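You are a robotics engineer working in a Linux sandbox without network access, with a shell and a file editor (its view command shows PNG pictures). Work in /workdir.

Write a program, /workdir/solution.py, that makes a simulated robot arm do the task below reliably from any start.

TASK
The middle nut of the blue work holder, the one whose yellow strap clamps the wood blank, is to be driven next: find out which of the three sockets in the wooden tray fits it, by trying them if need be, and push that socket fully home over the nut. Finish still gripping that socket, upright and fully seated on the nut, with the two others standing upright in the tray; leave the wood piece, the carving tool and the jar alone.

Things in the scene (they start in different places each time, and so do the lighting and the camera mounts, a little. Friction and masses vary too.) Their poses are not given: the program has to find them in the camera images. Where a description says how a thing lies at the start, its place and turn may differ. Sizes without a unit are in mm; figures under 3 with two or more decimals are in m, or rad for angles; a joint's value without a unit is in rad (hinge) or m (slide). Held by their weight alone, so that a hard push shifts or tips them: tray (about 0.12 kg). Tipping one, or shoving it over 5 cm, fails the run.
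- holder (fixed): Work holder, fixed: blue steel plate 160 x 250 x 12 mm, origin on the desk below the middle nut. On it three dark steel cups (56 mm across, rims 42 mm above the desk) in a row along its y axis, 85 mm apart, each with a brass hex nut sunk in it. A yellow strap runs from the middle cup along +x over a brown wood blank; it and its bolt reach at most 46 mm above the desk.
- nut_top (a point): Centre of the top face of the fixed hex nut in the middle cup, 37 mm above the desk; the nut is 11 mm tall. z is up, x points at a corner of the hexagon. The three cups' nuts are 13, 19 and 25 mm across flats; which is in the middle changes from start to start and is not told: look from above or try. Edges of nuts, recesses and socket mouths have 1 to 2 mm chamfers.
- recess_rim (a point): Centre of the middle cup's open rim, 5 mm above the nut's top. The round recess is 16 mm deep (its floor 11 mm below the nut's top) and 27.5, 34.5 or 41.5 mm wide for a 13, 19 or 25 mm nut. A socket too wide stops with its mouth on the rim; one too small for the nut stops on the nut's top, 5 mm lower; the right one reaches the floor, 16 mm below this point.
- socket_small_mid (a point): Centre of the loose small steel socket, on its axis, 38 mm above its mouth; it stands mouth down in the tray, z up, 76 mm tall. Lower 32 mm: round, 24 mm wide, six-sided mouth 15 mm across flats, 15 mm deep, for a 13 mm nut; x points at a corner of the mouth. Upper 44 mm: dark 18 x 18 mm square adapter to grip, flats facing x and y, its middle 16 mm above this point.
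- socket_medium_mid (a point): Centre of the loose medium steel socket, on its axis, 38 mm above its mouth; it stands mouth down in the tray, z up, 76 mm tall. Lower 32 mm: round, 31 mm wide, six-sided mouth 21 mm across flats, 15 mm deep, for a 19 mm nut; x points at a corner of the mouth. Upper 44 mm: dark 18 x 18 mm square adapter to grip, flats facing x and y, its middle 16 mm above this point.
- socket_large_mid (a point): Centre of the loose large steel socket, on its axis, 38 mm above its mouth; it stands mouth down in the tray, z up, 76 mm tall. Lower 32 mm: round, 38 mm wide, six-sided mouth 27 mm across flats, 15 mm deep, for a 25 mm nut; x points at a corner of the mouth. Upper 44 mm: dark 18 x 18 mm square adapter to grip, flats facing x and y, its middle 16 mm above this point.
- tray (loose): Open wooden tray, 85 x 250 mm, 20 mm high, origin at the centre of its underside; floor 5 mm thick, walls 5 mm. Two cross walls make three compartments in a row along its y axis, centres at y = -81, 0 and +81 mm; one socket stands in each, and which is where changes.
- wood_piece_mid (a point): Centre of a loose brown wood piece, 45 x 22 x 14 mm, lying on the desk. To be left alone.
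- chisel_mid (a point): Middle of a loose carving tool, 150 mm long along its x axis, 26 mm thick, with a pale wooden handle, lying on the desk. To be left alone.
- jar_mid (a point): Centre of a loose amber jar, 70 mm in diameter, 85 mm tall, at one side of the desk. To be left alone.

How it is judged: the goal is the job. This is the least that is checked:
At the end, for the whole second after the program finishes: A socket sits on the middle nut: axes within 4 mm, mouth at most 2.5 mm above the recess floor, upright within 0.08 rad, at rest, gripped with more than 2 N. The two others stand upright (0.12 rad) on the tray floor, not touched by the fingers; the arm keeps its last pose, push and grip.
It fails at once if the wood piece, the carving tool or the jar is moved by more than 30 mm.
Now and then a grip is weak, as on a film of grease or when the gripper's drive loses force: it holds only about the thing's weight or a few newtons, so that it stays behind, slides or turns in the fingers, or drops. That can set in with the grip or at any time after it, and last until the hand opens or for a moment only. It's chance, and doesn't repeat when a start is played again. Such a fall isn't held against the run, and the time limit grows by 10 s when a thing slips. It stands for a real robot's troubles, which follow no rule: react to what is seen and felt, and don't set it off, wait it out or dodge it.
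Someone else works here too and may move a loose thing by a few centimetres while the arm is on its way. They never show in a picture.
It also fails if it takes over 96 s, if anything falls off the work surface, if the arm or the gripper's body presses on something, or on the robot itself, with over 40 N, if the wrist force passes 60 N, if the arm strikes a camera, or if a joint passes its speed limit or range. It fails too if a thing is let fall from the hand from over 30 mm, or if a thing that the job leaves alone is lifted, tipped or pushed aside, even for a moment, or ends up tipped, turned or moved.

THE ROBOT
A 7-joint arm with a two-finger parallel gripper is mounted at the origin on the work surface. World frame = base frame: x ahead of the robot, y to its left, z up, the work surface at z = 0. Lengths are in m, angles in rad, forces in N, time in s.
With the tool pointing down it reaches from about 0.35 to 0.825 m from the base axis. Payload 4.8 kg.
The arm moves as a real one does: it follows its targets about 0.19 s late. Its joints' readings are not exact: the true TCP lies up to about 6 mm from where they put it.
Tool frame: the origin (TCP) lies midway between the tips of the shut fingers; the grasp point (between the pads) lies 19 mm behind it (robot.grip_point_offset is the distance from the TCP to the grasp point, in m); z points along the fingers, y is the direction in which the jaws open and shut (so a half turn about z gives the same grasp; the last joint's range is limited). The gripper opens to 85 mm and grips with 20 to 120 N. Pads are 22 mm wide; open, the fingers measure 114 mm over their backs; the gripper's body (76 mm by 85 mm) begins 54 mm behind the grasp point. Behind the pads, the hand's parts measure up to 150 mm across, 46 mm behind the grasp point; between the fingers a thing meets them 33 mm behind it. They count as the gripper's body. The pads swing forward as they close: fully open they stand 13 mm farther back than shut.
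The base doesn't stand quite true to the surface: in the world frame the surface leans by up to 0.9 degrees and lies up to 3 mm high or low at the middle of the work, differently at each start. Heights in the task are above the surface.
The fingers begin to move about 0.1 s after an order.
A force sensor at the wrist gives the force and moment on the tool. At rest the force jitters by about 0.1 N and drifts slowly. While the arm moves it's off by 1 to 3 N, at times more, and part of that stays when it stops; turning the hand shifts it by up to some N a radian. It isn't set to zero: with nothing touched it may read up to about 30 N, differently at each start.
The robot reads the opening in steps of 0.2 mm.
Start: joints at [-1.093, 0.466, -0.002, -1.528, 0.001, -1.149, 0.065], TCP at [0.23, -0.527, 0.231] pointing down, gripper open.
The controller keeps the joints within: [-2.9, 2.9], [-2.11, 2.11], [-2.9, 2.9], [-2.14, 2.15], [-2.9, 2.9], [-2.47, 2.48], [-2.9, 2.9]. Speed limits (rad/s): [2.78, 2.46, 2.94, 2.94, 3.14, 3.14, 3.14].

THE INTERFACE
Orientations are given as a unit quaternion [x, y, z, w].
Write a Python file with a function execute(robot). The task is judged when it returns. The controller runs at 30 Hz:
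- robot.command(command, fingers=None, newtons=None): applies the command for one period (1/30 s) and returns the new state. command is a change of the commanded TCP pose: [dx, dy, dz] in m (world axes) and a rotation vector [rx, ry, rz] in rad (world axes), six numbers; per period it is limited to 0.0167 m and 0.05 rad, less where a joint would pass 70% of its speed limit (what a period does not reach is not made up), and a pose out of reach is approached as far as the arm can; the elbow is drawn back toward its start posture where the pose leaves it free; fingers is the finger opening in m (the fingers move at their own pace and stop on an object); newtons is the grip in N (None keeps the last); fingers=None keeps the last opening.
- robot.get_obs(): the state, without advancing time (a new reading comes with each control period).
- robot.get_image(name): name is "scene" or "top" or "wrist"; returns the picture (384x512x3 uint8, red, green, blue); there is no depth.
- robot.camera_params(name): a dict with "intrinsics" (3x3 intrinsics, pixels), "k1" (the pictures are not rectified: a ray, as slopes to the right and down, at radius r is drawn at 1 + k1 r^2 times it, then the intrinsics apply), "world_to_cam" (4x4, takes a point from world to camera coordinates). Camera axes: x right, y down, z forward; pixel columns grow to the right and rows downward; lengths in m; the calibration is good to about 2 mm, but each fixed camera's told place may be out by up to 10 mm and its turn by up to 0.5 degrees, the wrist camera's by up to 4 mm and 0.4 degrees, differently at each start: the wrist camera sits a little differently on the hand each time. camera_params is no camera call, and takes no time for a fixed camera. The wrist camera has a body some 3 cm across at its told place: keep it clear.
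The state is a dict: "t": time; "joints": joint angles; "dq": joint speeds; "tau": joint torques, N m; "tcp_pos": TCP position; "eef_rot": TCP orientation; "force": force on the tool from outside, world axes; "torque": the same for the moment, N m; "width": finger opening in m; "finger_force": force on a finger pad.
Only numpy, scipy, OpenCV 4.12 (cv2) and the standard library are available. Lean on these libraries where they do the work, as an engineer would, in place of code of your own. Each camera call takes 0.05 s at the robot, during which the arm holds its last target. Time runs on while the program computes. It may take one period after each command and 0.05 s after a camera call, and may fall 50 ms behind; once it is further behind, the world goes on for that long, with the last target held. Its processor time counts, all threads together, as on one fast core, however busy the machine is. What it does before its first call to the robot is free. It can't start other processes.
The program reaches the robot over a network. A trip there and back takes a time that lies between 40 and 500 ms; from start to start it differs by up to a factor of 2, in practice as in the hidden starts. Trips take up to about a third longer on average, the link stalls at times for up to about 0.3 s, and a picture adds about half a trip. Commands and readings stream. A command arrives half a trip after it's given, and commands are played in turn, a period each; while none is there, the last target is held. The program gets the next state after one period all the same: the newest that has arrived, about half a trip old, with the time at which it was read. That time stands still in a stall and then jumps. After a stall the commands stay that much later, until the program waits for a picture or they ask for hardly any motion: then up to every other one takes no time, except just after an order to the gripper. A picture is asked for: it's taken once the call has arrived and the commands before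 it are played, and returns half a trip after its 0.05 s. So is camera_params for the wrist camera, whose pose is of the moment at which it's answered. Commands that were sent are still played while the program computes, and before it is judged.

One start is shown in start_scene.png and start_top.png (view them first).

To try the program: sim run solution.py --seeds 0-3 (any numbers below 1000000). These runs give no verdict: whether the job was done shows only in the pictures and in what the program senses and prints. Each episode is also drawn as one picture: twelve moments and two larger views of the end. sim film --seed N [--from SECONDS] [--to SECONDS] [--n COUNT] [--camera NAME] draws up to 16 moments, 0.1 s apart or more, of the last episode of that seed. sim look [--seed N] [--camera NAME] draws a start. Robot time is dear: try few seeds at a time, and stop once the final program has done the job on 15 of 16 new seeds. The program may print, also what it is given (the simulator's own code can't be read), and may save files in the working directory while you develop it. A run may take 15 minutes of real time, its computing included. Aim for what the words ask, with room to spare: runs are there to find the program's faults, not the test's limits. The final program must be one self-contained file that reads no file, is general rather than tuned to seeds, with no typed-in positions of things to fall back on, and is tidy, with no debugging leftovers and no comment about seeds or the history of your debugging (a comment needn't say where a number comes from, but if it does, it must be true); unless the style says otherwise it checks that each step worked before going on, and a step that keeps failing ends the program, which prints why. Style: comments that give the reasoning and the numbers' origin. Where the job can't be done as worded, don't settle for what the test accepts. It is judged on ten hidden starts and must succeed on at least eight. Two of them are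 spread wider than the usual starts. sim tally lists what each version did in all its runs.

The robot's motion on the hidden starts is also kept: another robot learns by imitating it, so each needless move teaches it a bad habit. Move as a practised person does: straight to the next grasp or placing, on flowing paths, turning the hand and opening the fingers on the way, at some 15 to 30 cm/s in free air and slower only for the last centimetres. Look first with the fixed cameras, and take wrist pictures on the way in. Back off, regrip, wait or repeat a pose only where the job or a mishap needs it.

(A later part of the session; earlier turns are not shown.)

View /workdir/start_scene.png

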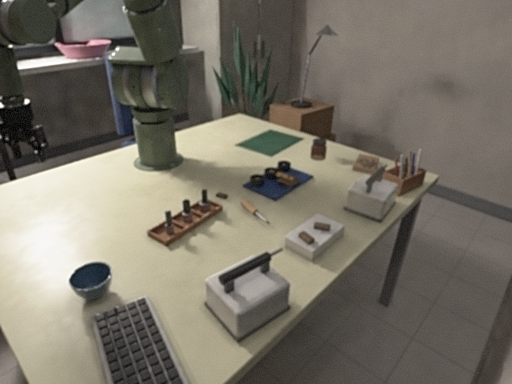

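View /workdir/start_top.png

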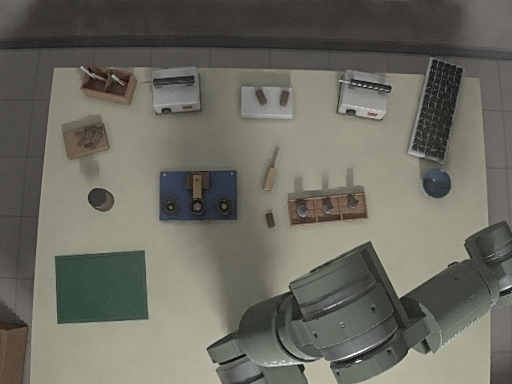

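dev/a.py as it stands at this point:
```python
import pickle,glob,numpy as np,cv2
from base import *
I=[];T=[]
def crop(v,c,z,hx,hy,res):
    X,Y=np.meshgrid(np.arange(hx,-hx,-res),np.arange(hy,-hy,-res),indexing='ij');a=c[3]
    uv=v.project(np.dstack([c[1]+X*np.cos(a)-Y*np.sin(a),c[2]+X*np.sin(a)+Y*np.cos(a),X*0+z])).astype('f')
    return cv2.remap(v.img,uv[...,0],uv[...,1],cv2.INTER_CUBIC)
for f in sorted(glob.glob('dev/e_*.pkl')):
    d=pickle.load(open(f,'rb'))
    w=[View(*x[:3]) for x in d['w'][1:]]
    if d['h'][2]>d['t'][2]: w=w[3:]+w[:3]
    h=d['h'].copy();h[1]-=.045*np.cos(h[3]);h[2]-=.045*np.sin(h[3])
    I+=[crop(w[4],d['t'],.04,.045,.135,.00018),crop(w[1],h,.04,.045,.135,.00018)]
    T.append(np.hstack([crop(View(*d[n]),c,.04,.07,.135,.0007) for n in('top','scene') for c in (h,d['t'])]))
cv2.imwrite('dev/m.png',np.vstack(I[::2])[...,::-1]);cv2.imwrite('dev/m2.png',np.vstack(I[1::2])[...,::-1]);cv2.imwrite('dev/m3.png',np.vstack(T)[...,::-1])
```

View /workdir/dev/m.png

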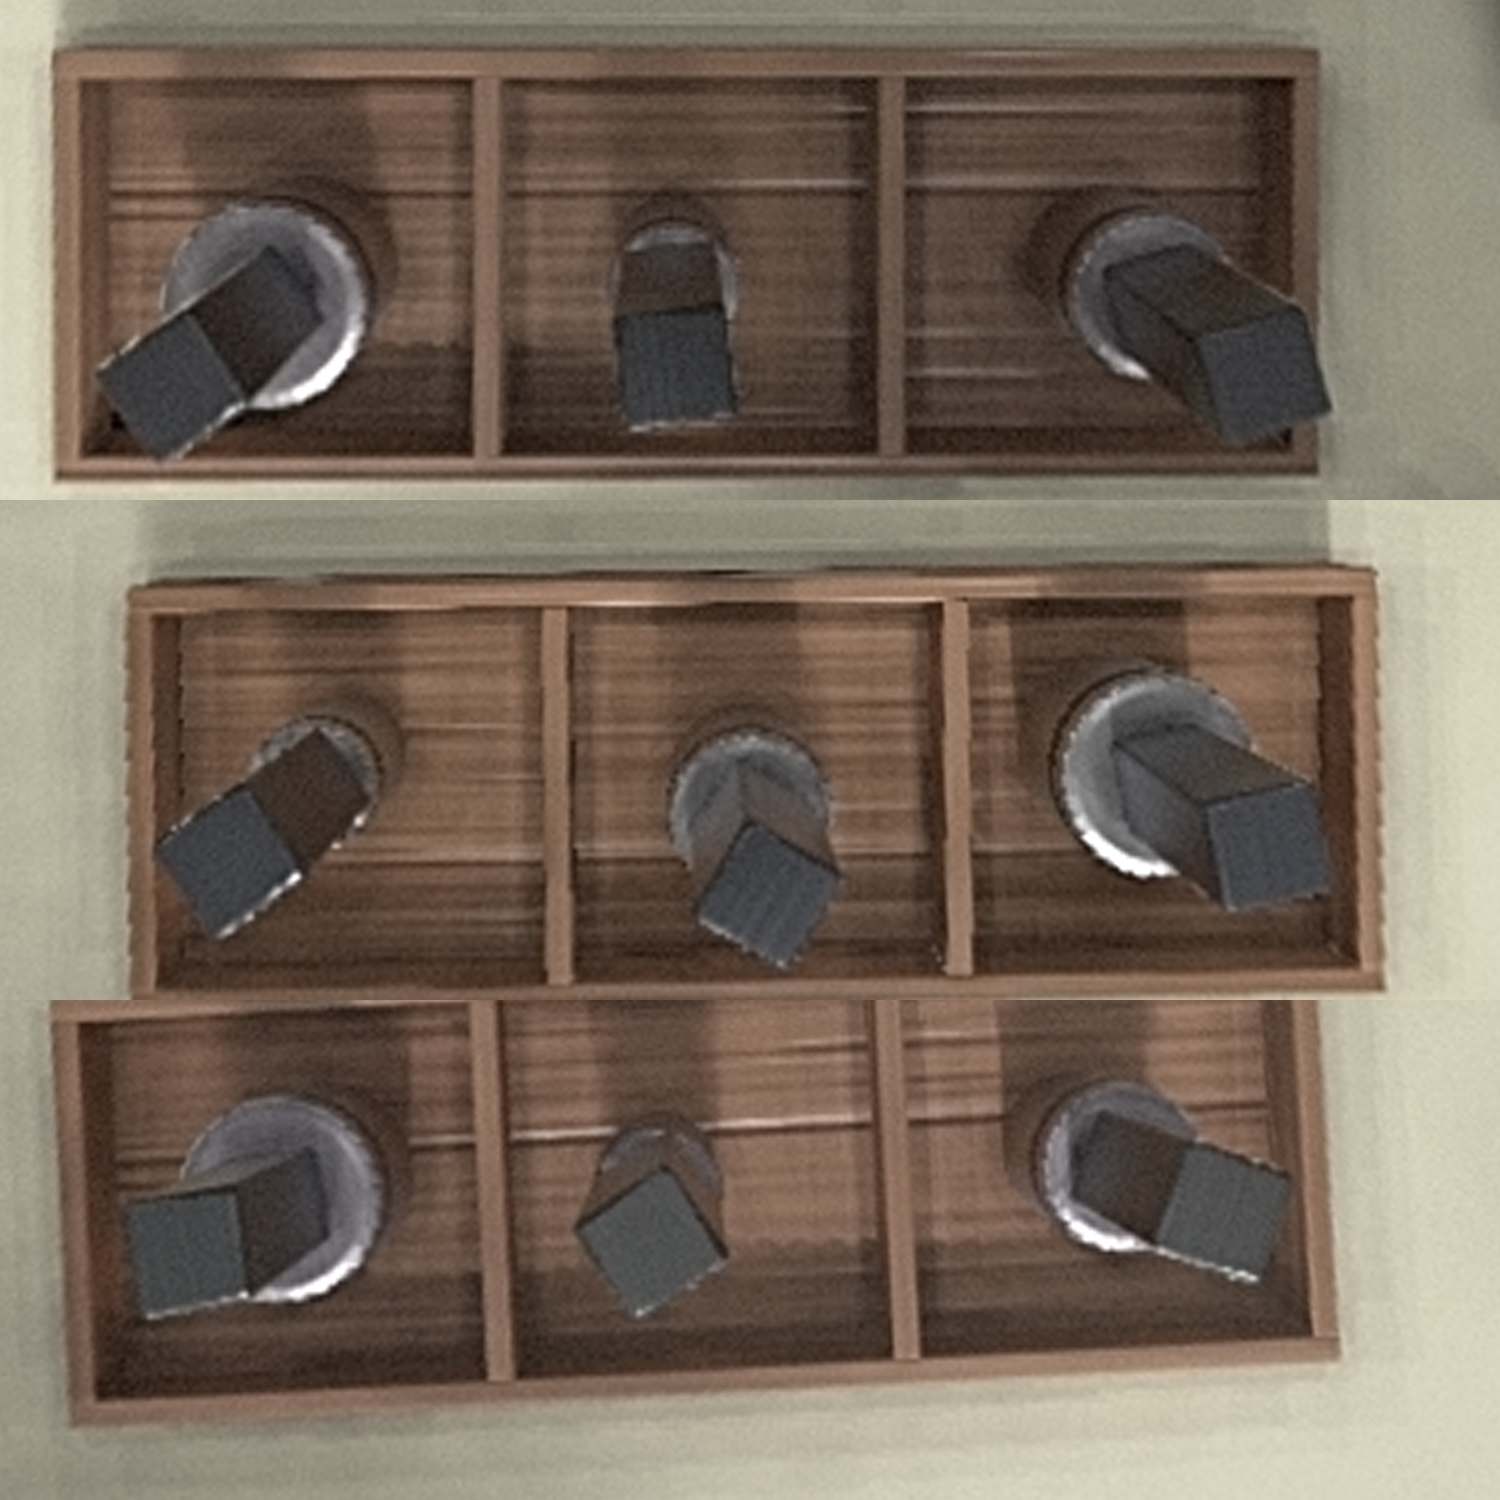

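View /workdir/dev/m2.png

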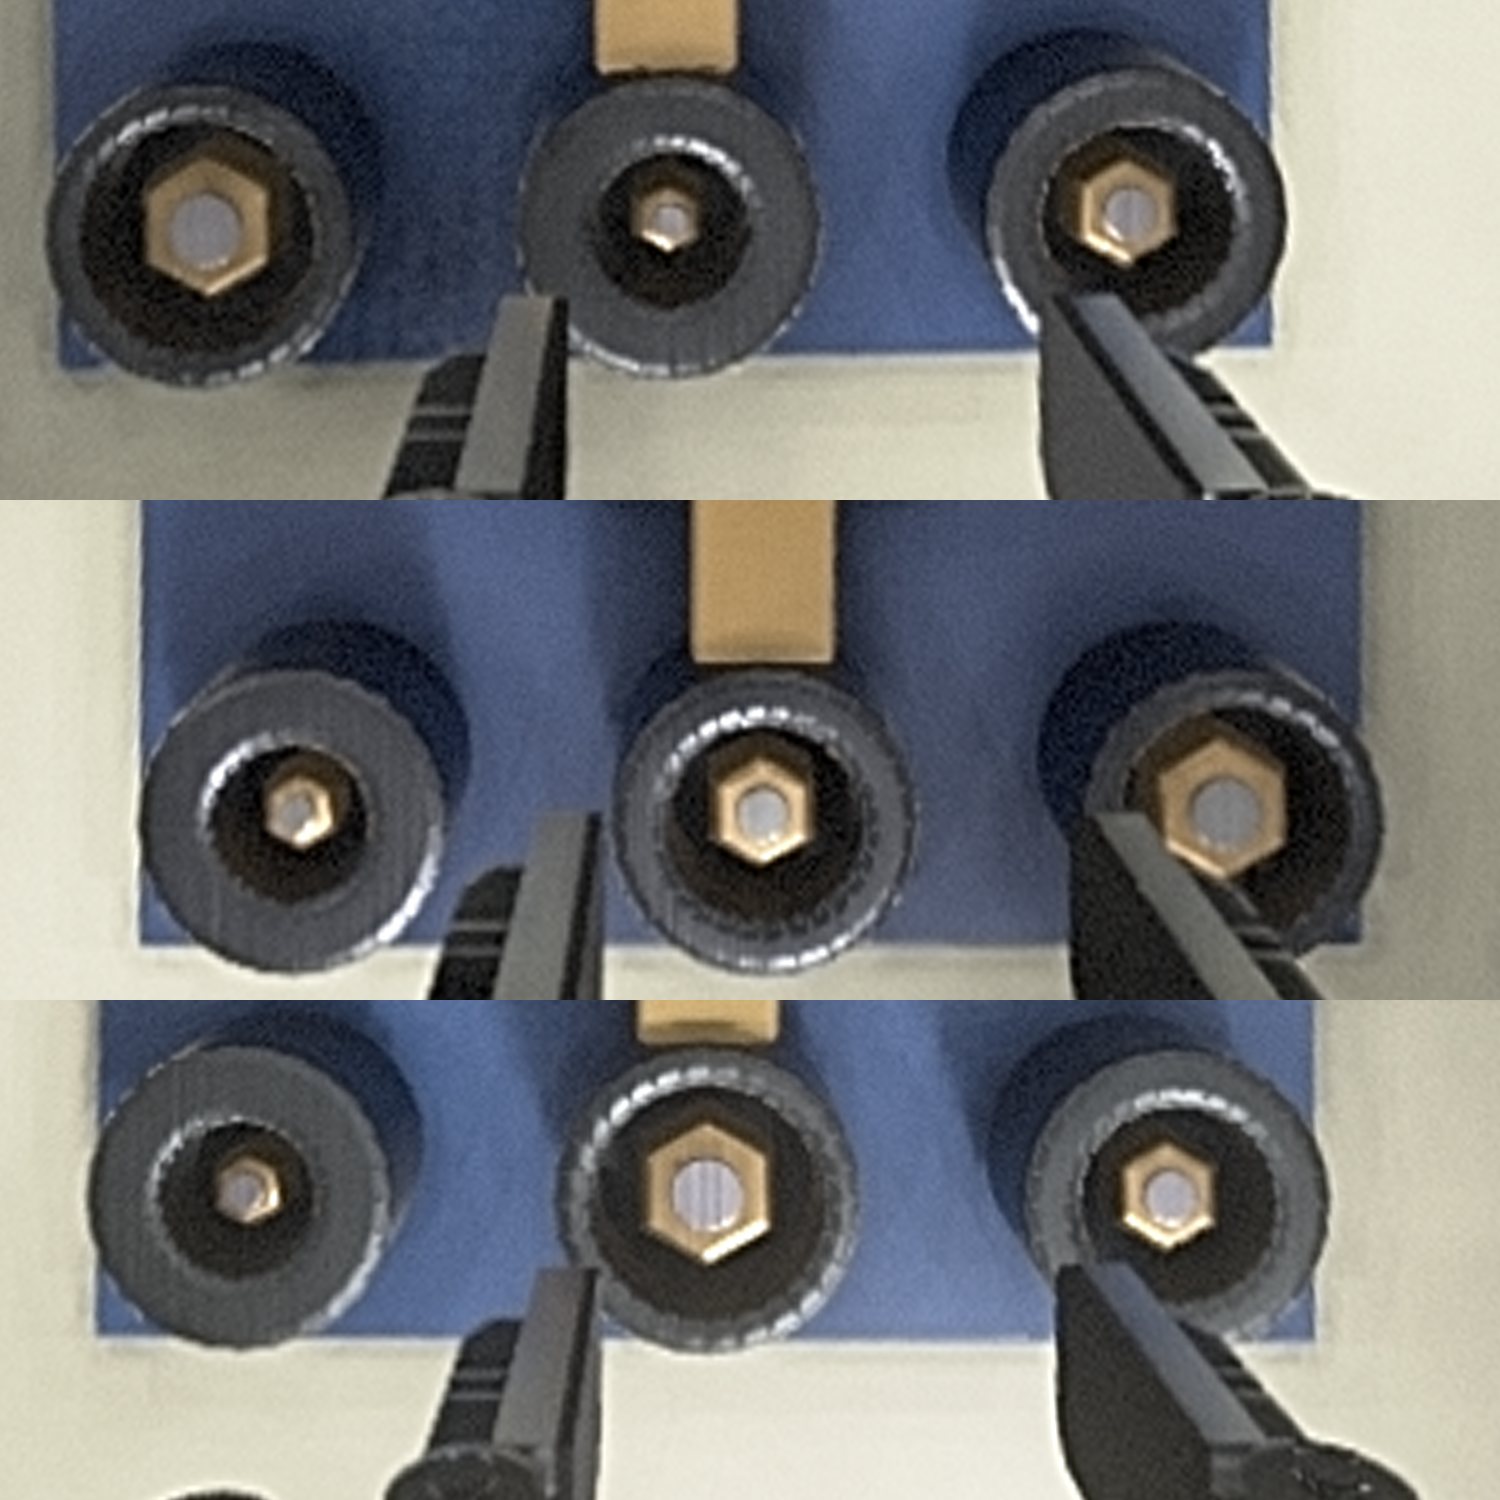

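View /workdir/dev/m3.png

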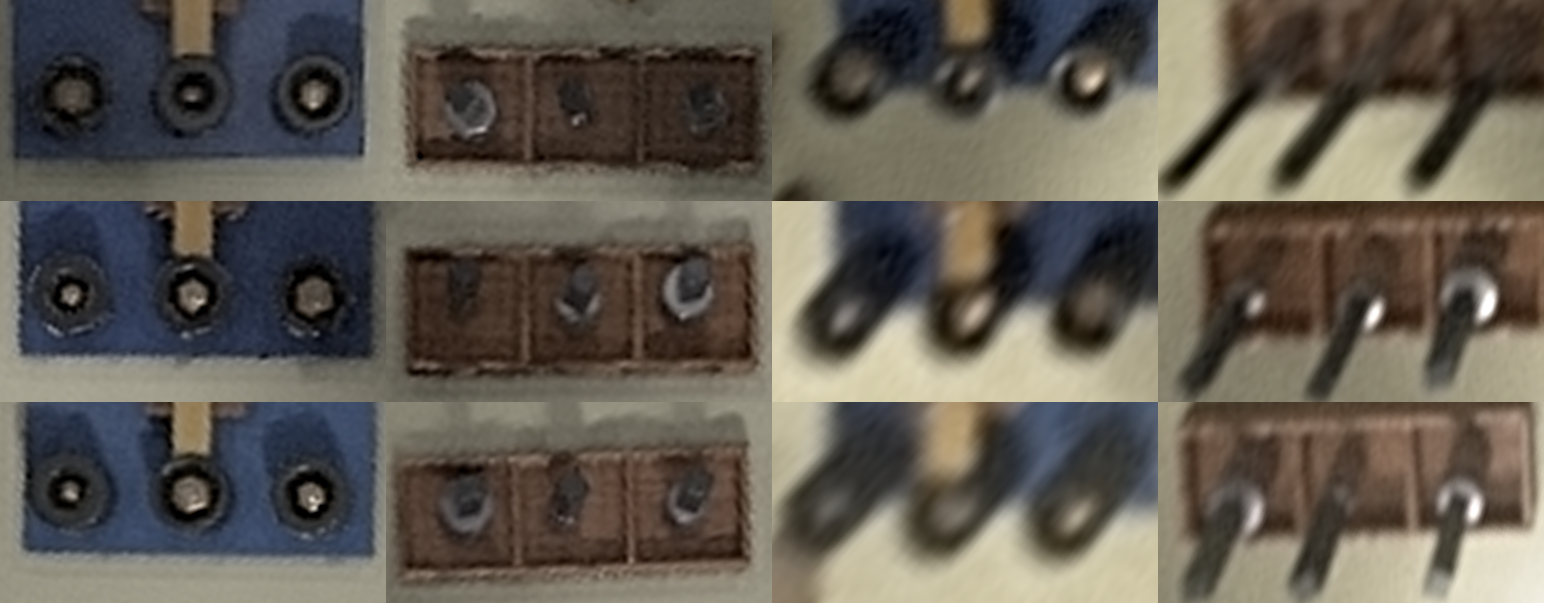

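```bash
cd /workdir; cat > dev/vis.py <<'E'
import itertools
from dataclasses import dataclass

import cv2
import numpy as np
from scipy.interpolate import BSpline
from scipy.optimize import least_squares
from scipy.spatial.transform import Rotation

cv2.setNumThreads(1)  # the time of all threads is charged, so more of them gain nothing

# Sizes from the task (m). The tuples are indexed small, medium, large.
NAMES = ("small", "medium", "large")
NUT_FLATS = (0.013, 0.019, 0.025)
RECESS_RADIUS = (0.01375, 0.01725, 0.02075)
SOCKET_RADIUS = (0.012, 0.0155, 0.019)
CUP_RADIUS, CUP_PITCH = 0.028, 0.085
RIM_Z, NUT_Z, FLOOR_Z = 0.042, 0.037, 0.026
PLATE_SIZE, PLATE_Z = (0.160, 0.250), 0.012
TRAY_SIZE, TRAY_Z, TRAY_FLOOR, TRAY_PITCH = (0.085, 0.250), 0.020, 0.005, 0.081
SOCKET_HEIGHT, SHOULDER, ADAPTER = 0.076, 0.032, 0.018
CHAMFER = 0.0015  # the middle of the stated 1 to 2 mm
PLATE_AHEAD = 0.050  # the plate's centre lies this far along +x from the nut (seen in pictures)


class Failure(Exception):
    """A step that cannot be completed; the message says why."""


def turn(yaw):
    c, s = np.cos(yaw), np.sin(yaw)
    return np.array([[c, -s, 0.0], [s, c, 0.0], [0.0, 0.0, 1.0]])


def wrap(angle, period):
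    return (angle + period / 2) % period - period / 2


def up(z):
    return np.array([0.0, 0.0, z])


@dataclass
class Thing:
    """A found thing: the origin (on the desk; a socket's mouth), its yaw and the sizes it holds."""
    pos: np.ndarray
    yaw: float
    sizes: tuple = ()
    quality: float = 0.0

    def at(self, x=0.0, y=0.0, z=0.0):
        return self.pos + turn(self.yaw) @ (x, y, z)


# ---------------------------------------------------------------- pictures

class View:
    """A picture with the camera model that goes with it."""

    def __init__(self, image, params, to_cam):
        self.image = image.astype(np.float32)
        self.K, self.k1 = np.asarray(params["intrinsics"]), params["k1"]
        self.to_cam = np.asarray(to_cam)
        self.eye = np.linalg.inv(self.to_cam)[:3, 3]

    def project(self, points):
        cam = points @ self.to_cam[:3, :3].T + self.to_cam[:3, 3]
        ray = cam[..., :2] / cam[..., 2:]
        ray = ray * (1 + self.k1 * (ray * ray).sum(-1, keepdims=True))
        return ray * np.diag(self.K)[:2] + self.K[:2, 2]

    def plan(self, centre, yaw, half, step):
        """The picture redrawn to scale on the level plane through centre, and each cell's place.
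        Rows run along the turned x axis, columns along y."""
        nx, ny = (round(h / step) for h in half)
        grid = np.mgrid[-nx:nx + 1, -ny:ny + 1, 0:1][..., 0].transpose(1, 2, 0) * step
        places = centre + grid @ turn(yaw).T
        return sample(self.image, self.project(places)), places


def sample(image, pixels):
    return cv2.remap(image, pixels.astype(np.float32), None, cv2.INTER_LINEAR,
                     borderMode=cv2.BORDER_REPLICATE)


def ramp(x, low, high):
    return np.clip((x - low) / (high - low), 0, 1).astype(np.float32)


# Colours are judged by ratios, which shadows and exposure leave nearly alone. The constant
# keeps the noise of black pixels from counting as colour.
def blueness(rgb):
    return ramp((rgb[..., 2] - rgb[..., 0]) / (rgb.sum(-1) + 30), 0.03, 0.10)


def brownness(rgb):
    return ramp((rgb[..., 0] - rgb[..., 1]) / (rgb.sum(-1) + 30), 0.02, 0.075)


def warmth(rgb):
    return (rgb[..., 0] - rgb[..., 2]) / (rgb.sum(-1) + 30)


def lightness(rgb):
    return np.log(rgb[..., 0] + 20)


def peak(score):
    return np.unravel_index(np.argmax(score), score.shape)


def kernel_axes(reach, step, yaw=0.0):
    n = int(np.ceil(reach / step))
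    x, y = np.mgrid[-n:n + 1, -n:n + 1] * step
    return x * np.cos(yaw) + y * np.sin(yaw), y * np.cos(yaw) - x * np.sin(yaw)


def band(distance, low, high, step):
    """A kernel that averages over the cells whose distance lies between low and high."""
    weight = ramp(distance, low - step / 2, low + step / 2) - ramp(distance, high - step / 2, high + step / 2)
    return weight / weight.sum()


def find_rectangle(view, colour, size, centre, yaw, half, yaws, step):
    """The best place for a rectangle filled with a colour that stops at its border."""
    plan, places = view.plan(centre, yaw, half, step)
    mask = colour(plan)
    best = Thing(centre, yaw, quality=-1.0)
    for angle in yaws:
        x, y = kernel_axes(np.hypot(*size) / 2 + 0.02, step, angle)
        outside = np.maximum(abs(x) - size[0] / 2, abs(y) - size[1] / 2)
        kernel = band(outside, -0.03, 0, step) - 0.5 * band(outside, 0, 0.015, step)
        score = cv2.filter2D(mask, -1, kernel, borderType=cv2.BORDER_CONSTANT)
        cell = peak(score)
        if score[cell] > best.quality:
            best = Thing(places[cell], yaw + angle, quality=float(score[cell]))
    return best


def circle(centre, radius, count=36):
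    """Points on a level circle, and their outward normals."""
    a = np.linspace(0, 2 * np.pi, count, endpoint=False)
    normals = np.c_[np.cos(a), np.sin(a), 0 * a]
    return centre + radius * normals, normals


def side(centre, angle, distance, length, count):
    """Points on a straight level edge whose outward normal points along angle."""
    normal, along = turn(angle).T[:2]
    points = centre + distance * normal + np.linspace(-0.5, 0.5, count)[:, None] * length * along
    return points, np.tile(normal, (count, 1))


def polygon(centre, sides, flats, first_normal, count):
    length = 0.7 * flats * np.tan(np.pi / sides)  # the corners are rounded: leave them out
    parts = [side(centre, first_normal + 2 * np.pi * k / sides, flats / 2, length, count)
             for k in range(sides)]
    return tuple(np.vstack(p) for p in zip(*parts))


def fit_edges(view, edges, place, guess, spread, reaches):
    """Fit a model's edges to the picture.

    edges: (points, normals, image, sign, slack) in the model's frame. The edge is looked for in
        image, falling outward (sign -1), rising (+1) or either way (0). It may lie about slack
        (m) outside the model all round, which absorbs chamfers and blur.
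    place: maps the parameters to the model's (rotation, position).
    guess, spread: the parameters' prior. reaches: each round's search distance (pixels).
    Returns the parameters and, for each edge, the share of its points found within a pixel.
    """
    points, normals = (np.vstack([e[k] for e in edges]) for k in (0, 1))
    group = np.concatenate([np.full(len(e[0]), k) for k, e in enumerate(edges)])
    slack = np.array([e[4] for e in edges])
    tangents = np.cross([0, 0, 1.0], normals)
    n = len(guess)

    def pixels(q, shift=0.0):
        rotation, position = place(q[:n] * spread + guess)
        grown = points + normals * (q[n:] * slack)[group, None]
        return view.project((grown + shift) @ rotation.T + position)

    q = np.zeros(n + len(edges))
    for reach in reaches:
        here = pixels(q)
        along = pixels(q, 1e-4 * tangents) - here
        along /= np.linalg.norm(along, axis=1, keepdims=True)
        across = along[:, ::-1] * (1, -1)
        across *= np.sign(((pixels(q, 1e-4 * normals) - here) * across).sum(1))[:, None]
        offsets = np.arange(-reach - 0.5, reach + 0.51, 0.25)
        probes = here[:, None] + offsets[:, None] * across[:, None]
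        slope = np.zeros((len(here), len(offsets) - 4))
        for k, (_, _, image, sign, _) in enumerate(edges):
            mine = group == k
            profile = sum(sample(image, probes[mine] + s * along[mine, None]) for s in (-1, 0, 1))
            change = profile[:, 4:] - profile[:, :-4]
            slope[mine] = sign * change if sign else np.linalg.norm(np.atleast_3d(change), axis=2)
            slope[mine] /= np.median(slope[mine].max(1).clip(0)) + 1e-6
        offsets = offsets[2:-2]
        best = np.argmax(slope * (1 - 0.4 * (offsets / reach) ** 2), axis=1)
        weight = np.clip(slope[np.arange(len(best)), best], 0, 1)
        weight *= (best > 0) & (best < len(offsets) - 1)
        weight *= ((here > 3) & (here < np.array(view.image.shape[1::-1]) - 4)).all(1)
        found = here + offsets[best, None] * across

        def misses(q):
            return ((pixels(q) - found) * across).sum(1)

        def residuals(q, scale=max(0.5, reach / 4)):
            miss = misses(q)  # a Cauchy loss, on the edges only: highlights and hidden parts drop out
            return np.r_[weight * np.sign(miss) * np.sqrt(np.log1p((miss / scale) ** 2)), q]

        q = least_squares(residuals, q, method="lm", ftol=1e-3, xtol=1e-3, x_scale=1.0).x
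    good = (abs(misses(q)) < 1) & (weight > 0.3)
    return q[:n] * spread + guess, np.bincount(group, good) / np.bincount(group)


def level_pose(q):
    return turn(q[3]), q[:3]


# ---------------------------------------------------------------- the holder

def match_cups(view, guess, reach, step, blur):
    """Find the row of cups near guess, and which nut is in which: a bright nut, a black gap and
    a grey rim, whose radii tell the size. quality is the lead over the best other middle nut."""
    margin = CUP_RADIUS + reach + 0.012
    plan, places = view.plan(guess.at(z=NUT_Z + 0.002), guess.yaw, (margin, CUP_PITCH + margin), step)
    radius = np.hypot(*kernel_axes(CUP_RADIUS, step))
    mask = (radius < CUP_RADIUS - 0.003).astype(np.float32)
    scores = []
    for flats, recess in zip(NUT_FLATS, RECESS_RADIUS):
        model = (1 - ramp(radius, 0.51 * flats - blur, 0.51 * flats + blur)
                 + 0.55 * ramp(radius, recess - blur, recess + blur))
        score = cv2.matchTemplate(lightness(plan), model, cv2.TM_CCOEFF_NORMED, mask=mask)
        scores.append(np.nan_to_num(score, posinf=0, neginf=0))
    edge = len(radius) // 2
    places = places[edge:-edge, edge:-edge]
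    # The outer cups get 9 mm of play, for the errors in the guessed yaw and height.
    play, pitch = round(0.009 / step), round(CUP_PITCH / step)
    loose = [cv2.dilate(s, np.ones((2 * play + 1, play + 1), np.uint8)) for s in scores]
    trials = []
    for order in itertools.permutations(range(3)):
        total = loose[order[0]][:, :-2 * pitch] + scores[order[1]][:, pitch:-pitch] + loose[order[2]][:, 2 * pitch:]
        trials.append((float(total.max()), order, peak(total)))
    total, order, (row, column) = max(trials)
    if total < 1.2:
        return None
    ends = []
    for size, c in ((order[0], column), (order[2], column + 2 * pitch)):
        window = np.s_[max(row - play, 0):row + play + 1, max(c - play, 0):c + play + 1]
        ends.append(places[window][peak(scores[size][window])])
    span = ends[1] - ends[0]
    lead = total - max(t[0] for t in trials if t[1][1] != order[1])
    pos = places[row, column + pitch] - up(NUT_Z + 0.002)
    return Thing(pos, np.arctan2(-span[0], span[1]), order, lead)


def measure_holder(view, guess):
    """The holder from a wrist picture, and the yaw of the middle nut's corner. The 170 mm
    between the outer cups give the distance, and with it the height of the desk there."""
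    holder = match_cups(view, guess, 0.04, 0.0015, 0.0012)
    if holder is None:
        return None
    light, warm = lightness(view.image), warmth(view.image)
    edges = []
    for k, size in enumerate(holder.sizes):
        cup = np.array([0, (k - 1) * CUP_PITCH, 0])
        edges += [(*circle(cup + up(RIM_Z - CHAMFER), RECESS_RADIUS[size]), light, 1, 0.0005),
                  (*circle(cup + up(NUT_Z - CHAMFER), 0.52 * NUT_FLATS[size]), light, -1, 0.0005),
                  # the grey end of the stud, half as wide as the nut
                  (*circle(cup + up(NUT_Z), NUT_FLATS[size] / 4, 18), warm, 1, 0.0005),
                  (*circle(cup + up(RIM_Z - 0.001), CUP_RADIUS), np.log(view.image + 20), 0, 0.0005)]
    q, shares = fit_edges(view, edges, level_pose, np.r_[holder.pos, holder.yaw],
                          np.array([0.01, 0.01, 0.01, 0.1]), (5, 3, 2))
    holder = Thing(q[:3], q[3], holder.sizes, float(shares.mean()))
    # A hexagon's corners show as the sixth harmonic of the brightness round its edge.
    ring, normals = circle(holder.at(z=NUT_Z - CHAMFER), 0.54 * NUT_FLATS[holder.sizes[1]], 72)
    shine = sample(light, view.project(ring)[None])[0]
    corner = np.angle(shine @ (normals[:, 0] + 1j * normals[:, 1]) ** 6) / 6
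    return holder, corner


# ---------------------------------------------------------------- the tray and the sockets

def guess_socket_order(view, tray):
    """From afar: the more steel hides a compartment's wood, the larger the socket in it."""
    steel = []
    for k in (-1, 0, 1):
        plan, _ = view.plan(tray.at(y=k * TRAY_PITCH, z=TRAY_FLOOR + SHOULDER), tray.yaw, (0.028, 0.028), 0.002)
        steel.append(-brownness(plan).sum())
    return tuple(int(k) for k in np.argsort(np.argsort(steel)))


def measure_tray(view, guess):
    """The tray from a wrist picture; the size of its outline gives the height of the desk."""
    rough = find_rectangle(view, brownness, TRAY_SIZE, guess.at(z=TRAY_Z), guess.yaw,
                           (0.13, 0.21), np.arange(-0.42, 0.43, 0.06), 0.005)
    if rough.quality < 0.35:
        return None
    eye = turn(-rough.yaw) @ (view.eye - rough.pos)
    wood = brownness(cv2.GaussianBlur(view.image, (0, 0), 0.8))
    green = np.log(view.image[..., 1] + 20) - wood
    edges = []
    for k in range(4):
        distance, length = TRAY_SIZE[k % 2] / 2, TRAY_SIZE[1 - k % 2]
        # A wall seen from outside is outlined by its foot, otherwise by its top.
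        z = 0.0 if eye @ turn(k * np.pi / 2)[:, 0] > distance else TRAY_Z
        edges.append((*side(up(z), k * np.pi / 2, distance, 0.9 * length, 24), green, 1, 0.00005))
    q, shares = fit_edges(view, edges, level_pose, np.r_[rough.pos - up(TRAY_Z), rough.yaw],
                          np.array([0.02, 0.02, 0.02, 0.2]), (14, 6, 2))
    return Thing(q[:3], q[3], quality=float(shares.mean()))


def match_socket(view, centre, yaw, reach):
    """For each size, the best upright socket with its mouth within reach of centre. Redrawn at
    their own heights, the adapter's square top and the round shoulder have the same centre."""
    step = 0.001
    half = (reach + 0.025,) * 2
    top, places = view.plan(centre + up(SOCKET_HEIGHT), yaw, half, step)
    shoulder, _ = view.plan(centre + up(SHOULDER - 0.001), yaw, half, step)
    steel = 1 - ramp(warmth(top), 0.0, 0.09)
    logs = cv2.GaussianBlur(np.log(top + 20), (0, 0), 0.6)
    gx, gy = (cv2.Sobel(logs, -1, *d, scale=1 / 8) for d in ((0, 1), (1, 0)))
    energy = (gx * gx + gy * gy).sum(-1)
    contrast = energy + 0.008
    straight, diagonal = (gx * gx - gy * gy).sum(-1) / contrast, 2 * (gx * gy).sum(-1) / contrast
    plain = steel - energy / contrast
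    angles = np.arange(-45, 45, 7.5) * np.pi / 180
    squares = []
    for angle in angles:
        x, y = kernel_axes(ADAPTER * 0.85, step, angle)
        outside = np.maximum(abs(x), abs(y)) - ADAPTER / 2
        # Edges count if they run along the square's sides; its inside is plain grey.
        outline = band(outside, -step, step, step) * np.sign(abs(x) - abs(y)).astype(np.float32)
        aligned = straight * float(np.cos(2 * angle)) + diagonal * float(np.sin(2 * angle))
        squares.append(1.5 * cv2.filter2D(aligned, -1, outline)
                       + 0.7 * cv2.filter2D(plain, -1, band(outside, -1, -2 * step, step)))
    square = np.max(squares, axis=0)
    steel = 1 - ramp(warmth(shoulder), 0.02, 0.11)
    radius = np.hypot(*kernel_axes(0.024, step))
    inner = np.s_[25:-25, 25:-25]
    found = []
    for size, r in enumerate(SOCKET_RADIUS):
        ring = band(radius, r - 0.004, r - 0.001, step) - band(radius, r, r + 0.003, step)
        score = (square + cv2.filter2D(steel, -1, ring))[inner]
        cell = peak(score)
        angle = angles[np.argmax([s[inner][cell] for s in squares])]
        found.append(Thing(places[inner][cell] - up(SOCKET_HEIGHT), yaw + angle, (size,), float(score[cell])))
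    return found


def refine_socket(view, socket):
    colour = np.dstack([np.log(view.image[..., 1] + 20), 6 * warmth(view.image)])
    edges = [(*polygon(up(SOCKET_HEIGHT - 0.0003), 4, ADAPTER, 0.0, 10), colour, 0, 0.0003)]
    q, _ = fit_edges(view, edges, level_pose, np.r_[socket.pos, socket.yaw],
                     np.array([0.002, 0.002, 0.0002, 0.15]), (3, 2))
    return Thing(q[:3], q[3], socket.sizes, socket.quality)


def measure_sockets(view, tray):
    """The three sockets in the tray, by size. Each size occurs once, which settles close calls."""
    found = [match_socket(view, tray.at(y=k * TRAY_PITCH, z=TRAY_FLOOR), tray.yaw, 0.026) for k in (-1, 0, 1)]
    order = max(itertools.permutations(range(3)),
                key=lambda o: sum(found[k][size].quality for k, size in enumerate(o)))
    return [found[order.index(size)][size] for size in range(3)]


def survey(view):
    """The holder and the tray from a fixed camera, anywhere within the arm's reach."""
    middle, half, yaws = np.array([0.55, 0.0, 0.0]), (0.30, 0.60), np.arange(-0.9, 0.91, 0.15)
    rough = []
    for colour, size, z in ((blueness, PLATE_SIZE, PLATE_Z), (brownness, TRAY_SIZE, TRAY_Z)):
        a = find_rectangle(view, colour, size, middle + up(z), 0.0, half, yaws, 0.01)
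        b = find_rectangle(view, colour, size, a.pos, a.yaw, (0.11, 0.16), np.arange(-0.12, 0.13, 0.03), 0.004)
        rough.append(Thing(b.pos - up(z), b.yaw, quality=b.quality))
    plate, tray = rough
    tray.sizes = guess_socket_order(view, tray)
    holder = match_cups(view, Thing(plate.at(x=-PLATE_AHEAD), plate.yaw), 0.015, 0.001, 0.002)
    return plate, holder, tray
E
cat > dev/a.py <<'E'
import pickle,glob,time
from vis import *
np.set_printoptions(precision=4,suppress=True)
def tm(f,*a):
    t=time.process_time();r=f(*a);print('   %s %.3f'%(f.__name__,time.process_time()-t),r);return r
for f in sorted(glob.glob('dev/e_*.pkl')):
    d=pickle.load(open(f,'rb'));print(f)
    w=[View(*x[:3]) for x in d['w'][1:]]
    if d['h'][2]>d['t'][2]: w=w[3:]+w[:3]
    p,h,t=tm(survey,View(*d['top'],d['top'][1]['world_to_cam']))
    print(turn(-p.yaw)@(p.pos-h.pos))
    for v in w[:3]: tm(measure_holder,v,h)
    for v in w[3:]:
        T=tm(measure_tray,v,t);t0=time.time();S=measure_sockets(v,T);print(time.time()-t0)
        for s in S:
            r=refine_socket(v,s);print('        ',r.pos,(r.pos-s.pos)[:2]*1e3,round(r.yaw,3),round(r.quality,2))
E
python3 dev/a.py
```

```text
dev/e_-0.175.pkl
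   survey 0.282 (Thing(pos=array([ 0.59 , -0.174,  0.   ]), yaw=np.float64(0.06000000000000011), sizes=(), quality=0.6294381618499756), Thing(pos=array([ 0.5491, -0.1765,  0.    ]), yaw=np.float64(0.04225038494350295), sizes=(1, 0, 2), quality=1.0212650299072266), Thing(pos=array([0.514 , 0.1294, 0.    ]), yaw=np.float64(-0.2099999999999999), sizes=(1, 0, 2), quality=0.821097731590271))
[0.041 0.    0.   ]
   measure_holder 0.182 (Thing(pos=array([ 0.5462, -0.1597, -0.002 ]), yaw=np.float64(0.057240625711019094), sizes=(1, 0, 2), quality=0.9166666666666666), np.float64(0.042129933595571045))
   measure_holder 0.119 (Thing(pos=array([ 0.5465, -0.1619, -0.0021]), yaw=np.float64(0.057736621721247626), sizes=(1, 0, 2), quality=0.8287037037037036), np.float64(0.0017491281836793538))
   measure_holder 0.117 (Thing(pos=array([ 0.5441, -0.1619, -0.0049]), yaw=np.float64(0.052138427010926705), sizes=(1, 0, 2), quality=0.8587962962962963), np.float64(-0.032662116630081735))
   measure_tray 0.090 Thing(pos=array([ 0.5111,  0.1445, -0.0025]), yaw=np.float64(-0.19972258304755458), sizes=(), quality=0.9583333333333334)
0.34161996841430664
         [0.5107 0.1466 0.0025] [-0.7975  0.142 ] -0.043 1.63
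         [0.4914 0.0589 0.0025] [-0.486  -0.6895] 0.063 1.61
         [0.5224 0.2216 0.0025] [-0.2922 -0.0958] 0.412 1.87
   measure_tray 0.069 Thing(pos=array([ 0.5112,  0.1438, -0.0033]), yaw=np.float64(-0.20098927496795058), sizes=(), quality=0.9375)
0.32369112968444824
         [0.5098 0.1462 0.0017] [-0.8231  0.251 ] -0.09 1.48
         [0.4915 0.0589 0.0017] [-0.3991 -0.0369] 0.088 1.68
         [0.5224 0.2213 0.0017] [-0.511   0.2238] 0.406 1.91
   measure_tray 0.081 Thing(pos=array([ 0.511 ,  0.1426, -0.0036]), yaw=np.float64(-0.20374090644454437), sizes=(), quality=0.9270833333333334)
0.35539913177490234
         [0.5106 0.1449 0.0014] [ 0.0085 -0.8108] -0.088 1.59
         [0.4911 0.0583 0.0014] [-0.5214 -0.473 ] 0.082 1.94
         [0.5232 0.2197 0.0014] [ 0.3725 -0.1352] 0.449 2.12
dev/e_0.134.pkl
   survey 0.315 (Thing(pos=array([0.5326, 0.135 , 0.    ]), yaw=np.float64(-0.23999999999999994), sizes=(), quality=0.6893079280853271), Thing(pos=array([0.4926, 0.1438, 0.    ]), yaw=np.float64(-0.24000000000000016), sizes=(2, 1, 0), quality=0.648431658744812), Thing(pos=array([ 0.6638, -0.1912,  0.    ]), yaw=np.float64(-0.23999999999999994), sizes=(2, 1, 0), quality=0.8098176717758179))
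[0.041 0.001 0.   ]
   measure_holder 0.142 (Thing(pos=array([0.4741, 0.1457, 0.0001]), yaw=np.float64(-0.23996786775973158), sizes=(2, 1, 0), quality=0.8981481481481483), np.float64(-0.21547073584309903))
   measure_holder 0.151 (Thing(pos=array([ 0.4748,  0.1456, -0.0009]), yaw=np.float64(-0.23883481280360022), sizes=(2, 1, 0), quality=0.8726851851851851), np.float64(-0.2557641652940358))
   measure_holder 0.155 (Thing(pos=array([ 0.4738,  0.1445, -0.001 ]), yaw=np.float64(-0.24146070728113006), sizes=(2, 1, 0), quality=0.8171296296296297), np.float64(-0.263621089338175))
   measure_tray 0.106 Thing(pos=array([ 0.6495, -0.1833, -0.006 ]), yaw=np.float64(-0.2640760066782683), sizes=(), quality=1.0)
0.42923736572265625
         [ 0.6772 -0.1045 -0.001 ] [0.191  0.2598] 0.354 1.34
         [ 0.6495 -0.1825 -0.001 ] [-0.3311 -0.1473] -0.823 1.87
         [ 0.6355 -0.2581 -0.001 ] [-0.2423 -0.808 ] -0.069 1.83
   measure_tray 0.106 Thing(pos=array([ 0.6501, -0.185 , -0.0055]), yaw=np.float64(-0.2636397537487205), sizes=(), quality=1.0)
0.4239974021911621
         [ 0.6777 -0.106  -0.0005] [-0.8048  0.6744] 0.362 1.35
         [ 0.6501 -0.184  -0.0005] [-0.1914  0.0269] -0.79 1.79
         [ 0.6359 -0.2598 -0.0005] [-0.4246 -0.8345] -0.054 1.83
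   measure_tray 0.107 Thing(pos=array([ 0.6471, -0.1854, -0.0088]), yaw=np.float64(-0.2673715215511516), sizes=(), quality=0.9895833333333334)
0.41849446296691895
         [ 0.6757 -0.1068 -0.0038] [-0.0628  0.3878] 0.323 1.91
         [ 0.6475 -0.1841 -0.0038] [-0.0692 -0.6162] -0.832 1.99
         [ 0.6329 -0.2597 -0.0038] [-0.1263 -0.3291] -0.101 2.03
dev/e_0.326.pkl
   survey 0.269 (Thing(pos=array([0.5588, 0.3262, 0.    ]), yaw=np.float64(-0.2699999999999999), sizes=(), quality=0.672530472278595), Thing(pos=array([0.5215, 0.3375, 0.    ]), yaw=np.float64(-0.25816623289684915), sizes=(1, 2, 0), quality=0.8798638582229614), Thing(pos=array([ 0.6054, -0.2834,  0.    ]), yaw=np.float64(-0.2099999999999999), sizes=(1, 0, 2), quality=0.8077663779258728))
[ 0.039 -0.001  0.   ]
   measure_holder 0.117 (Thing(pos=array([ 0.5255,  0.3404, -0.0011]), yaw=np.float64(-0.24813606769294755), sizes=(1, 2, 0), quality=0.9004629629629629), np.float64(-0.2262375384874834))
   measure_holder 0.115 (Thing(pos=array([ 0.5249,  0.3422, -0.0017]), yaw=np.float64(-0.24612330177718414), sizes=(1, 2, 0), quality=0.9166666666666666), np.float64(-0.22099573879998466))
   measure_holder 0.119 (Thing(pos=array([ 0.525 ,  0.341 , -0.0016]), yaw=np.float64(-0.2467283796199104), sizes=(1, 2, 0), quality=0.9259259259259259), np.float64(-0.23532761475241612))
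   measure_tray 0.086 Thing(pos=array([ 0.6187, -0.2768, -0.002 ]), yaw=np.float64(-0.18733674190342836), sizes=(), quality=0.9895833333333334)
0.3561990261077881
         [ 0.6196 -0.2705  0.003 ] [-1.19   0.574] 0.334 1.45
         [ 0.604  -0.3558  0.003 ] [ 0.186  -0.4425] -0.56 1.77
         [ 0.6358 -0.2027  0.003 ] [ 0.0444 -0.0222] -0.041 1.7
   measure_tray 0.087 Thing(pos=array([ 0.6187, -0.2784, -0.0023]), yaw=np.float64(-0.18738018747900329), sizes=(), quality=0.9895833333333334)
0.36748361587524414
         [ 0.6202 -0.272   0.0027] [-0.6311  0.7413] 0.333 1.53
         [ 0.6043 -0.3569  0.0027] [ 0.3502 -0.8835] -0.6 1.88
         [ 0.6358 -0.2038  0.0027] [0.0464 0.569 ] -0.041 1.93
   measure_tray 0.082 Thing(pos=array([ 0.617 , -0.2781, -0.0045]), yaw=np.float64(-0.1909966264281625), sizes=(), quality=0.9583333333333334)
0.3448498249053955
         [ 0.6192 -0.2715  0.0005] [-0.1744 -0.1256] 0.365 1.85
         [ 0.6027 -0.3561  0.0005] [ 0.6985 -0.4514] -0.546 1.81
         [ 0.635  -0.2037  0.0005] [0.6139 0.2783] -0.034 2.04
```

```bash
cd /workdir; sed -i 's/^PLATE_AHEAD = 0.050/PLATE_AHEAD = 0.040/' dev/vis.py; (cat dev/vis.py; sed -n '/^def down/,$p' dev/base.py; cat <<'E'
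import pickle
R=Rotation;DT=1/30
def execute(robot):
    np.set_printoptions(precision=4,suppress=True)
    d={n:(robot.get_image(n),robot.camera_params(n)) for n in ['top']}
    a=Arm(robot);d['he']=a.he;d['w']=[a.look()]
    def look():
        d['w'].append(a.look());return View(*d['w'][-1][:3])
    p,h,t=survey(View(*d['top'],d['top'][1]['world_to_cam']));print(h,t)
    a.move(t.at(x=-.02,z=.135),down(t.yaw),.045);a.wait(8);v=look();T=measure_tray(v,t);print(T)
    a.wait(45);v=look();T=measure_tray(v,t);print(T)
    s=refine_socket(v,measure_sockets(v,T)[h.sizes[1]]);print(s)
    yaw=T.yaw+wrap(s.yaw-T.yaw,np.pi/2)
    a.move(s.at(z=.1),down(yaw));a.move(s.at(z=.04),down(yaw));a.wait(10);look();a.wait(25,0.,60);print(a.o['width'],a.o['finger_force']);look()
    a.move(s.at(z=.135),down(yaw));
    y2=yaw+wrap(h.yaw-yaw,np.pi/3)
    a.move(h.at(z=.11)-turn(y2)@[.035,0,0],down(y2));a.wait(10);H,c=measure_holder(look(),h);print(H,c)
    a.move(H.at(z=.09),down(y2));a.wait(30);look();f0=a.o['force'];d['i']=len(a.log)
    while a.p[2]>H.pos[2]+.055 and np.linalg.norm(a.o['force']-f0)<15: a.step(a.p-[0,0,.0003],a.R)
    a.wait(30);look();print(a.o['tcp_pos']-H.pos,a.p-H.pos,a.o['force']-f0)
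    d['log']=a.log;d['H']=H.pos
    pickle.dump(d,open('/workdir/dev/g_%.3f.pkl'%h.pos[1],'wb'))
E
) > dev/p2.py; sim run dev/p2.py --seeds 2-4
```

```text
seed 2: stopped at 19.62 s: the force at the wrist passed 60 N (19.62 s, 0.54 s of it while the program computed)
  peaks (forces smoothed over 0.04 s; joint_speed as a share of its limit): {'wrist_N': 61.13, 'joint_speed': 0.23}
  printed:
    Thing(pos=array([0.4926, 0.1438, 0.    ]), yaw=np.float64(-0.23999999999999982), sizes=(2, 1, 0), quality=0.648431658744812) Thing(pos=array([ 0.6638, -0.1912,  0.    ]), yaw=np.float64(-0.23999999999999994), sizes=(2, 1, 0), quality=0.8098176717758179)
    Thing(pos=array([ 0.6493, -0.1851, -0.0053]), yaw=np.float64(-0.2642714266137574), sizes=(), quality=0.9895833333333334)
    Thing(pos=array([ 0.6494, -0.1849, -0.0057]), yaw=np.float64(-0.26348127297969803), sizes=(), quality=1.0)
    Thing(pos=array([ 0.6496, -0.1839, -0.0008]), yaw=np.float64(-0.7884595252005403), sizes=(1,), quality=1.7581859827041626)
    0.017271 61.38749957084656
    Thing(pos=array([ 0.4765,  0.1467, -0.0003]), yaw=np.float64(-0.2443537233665862), sizes=(2, 1, 0), quality=0.7245370370370371) -0.24544221018047863
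seed 3: stopped at 19.18 s: the force at the wrist passed 60 N (19.18 s, 0.58 s of it while the program computed)
  peaks (forces smoothed over 0.04 s; joint_speed as a share of its limit): {'wrist_N': 60.66, 'joint_speed': 0.19}
  printed:
    Thing(pos=array([ 0.5491, -0.1765,  0.    ]), yaw=np.float64(0.04225038494350229), sizes=(1, 0, 2), quality=1.0212650299072266) Thing(pos=array([0.514 , 0.1294, 0.    ]), yaw=np.float64(-0.2099999999999999), sizes=(1, 0, 2), quality=0.821097731590271)
    Thing(pos=array([ 0.511 ,  0.1442, -0.0028]), yaw=np.float64(-0.19952095741712508), sizes=(), quality=0.9791666666666667)
    Thing(pos=array([ 0.5111,  0.1435, -0.0029]), yaw=np.float64(-0.20008824652686633), sizes=(), quality=0.9479166666666667)
    Thing(pos=array([0.5105, 0.1458, 0.0021]), yaw=np.float64(-0.04856239412280468), sizes=(0,), quality=1.5623767375946045)
    0.0171 59.18624997138977
    Thing(pos=array([ 0.5464, -0.1623, -0.0021]), yaw=np.float64(0.05707457099088501), sizes=(1, 0, 2), quality=0.8472222222222222) 0.03503014561479344
seed 4: ran (21.12 s, 0.53 s of it while the program computed)
  peaks (forces smoothed over 0.04 s; joint_speed as a share of its limit): {'wrist_N': 56.35, 'joint_speed': 0.16}
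  printed:
    Thing(pos=array([0.5215, 0.3375, 0.    ]), yaw=np.float64(-0.2581662328968492), sizes=(1, 2, 0), quality=0.8798638582229614) Thing(pos=array([ 0.6054, -0.2834,  0.    ]), yaw=np.float64(-0.2099999999999999), sizes=(1, 0, 2), quality=0.8077663779258728)
    Thing(pos=array([ 0.6178, -0.2795, -0.0021]), yaw=np.float64(-0.18899545190950007), sizes=(), quality=1.0)
    Thing(pos=array([ 0.6183, -0.2781, -0.0026]), yaw=np.float64(-0.1880165801704295), sizes=(), quality=0.9895833333333334)
    Thing(pos=array([ 0.6355, -0.2035,  0.0024]), yaw=np.float64(-0.04250892667629391), sizes=(2,), quality=1.8453619480133057)
    0.017271 58.45325767993927
    Thing(pos=array([ 0.5248,  0.3422, -0.0017]), yaw=np.float64(-0.24510609943001502), sizes=(1, 2, 0), quality=0.8749999999999999) -0.24665786546653232
    [ 0.0006 -0.0005  0.0654] [0.     0.     0.0618] [-13.9148  -4.8399  53.9855]
seed 2 drawn, picture: /workdir/pics/film_8_2.png
seed 3 drawn, picture: /workdir/pics/film_8_3.png
seed 4 drawn, picture: /workdir/pics/film_8_4.png
3 run
```

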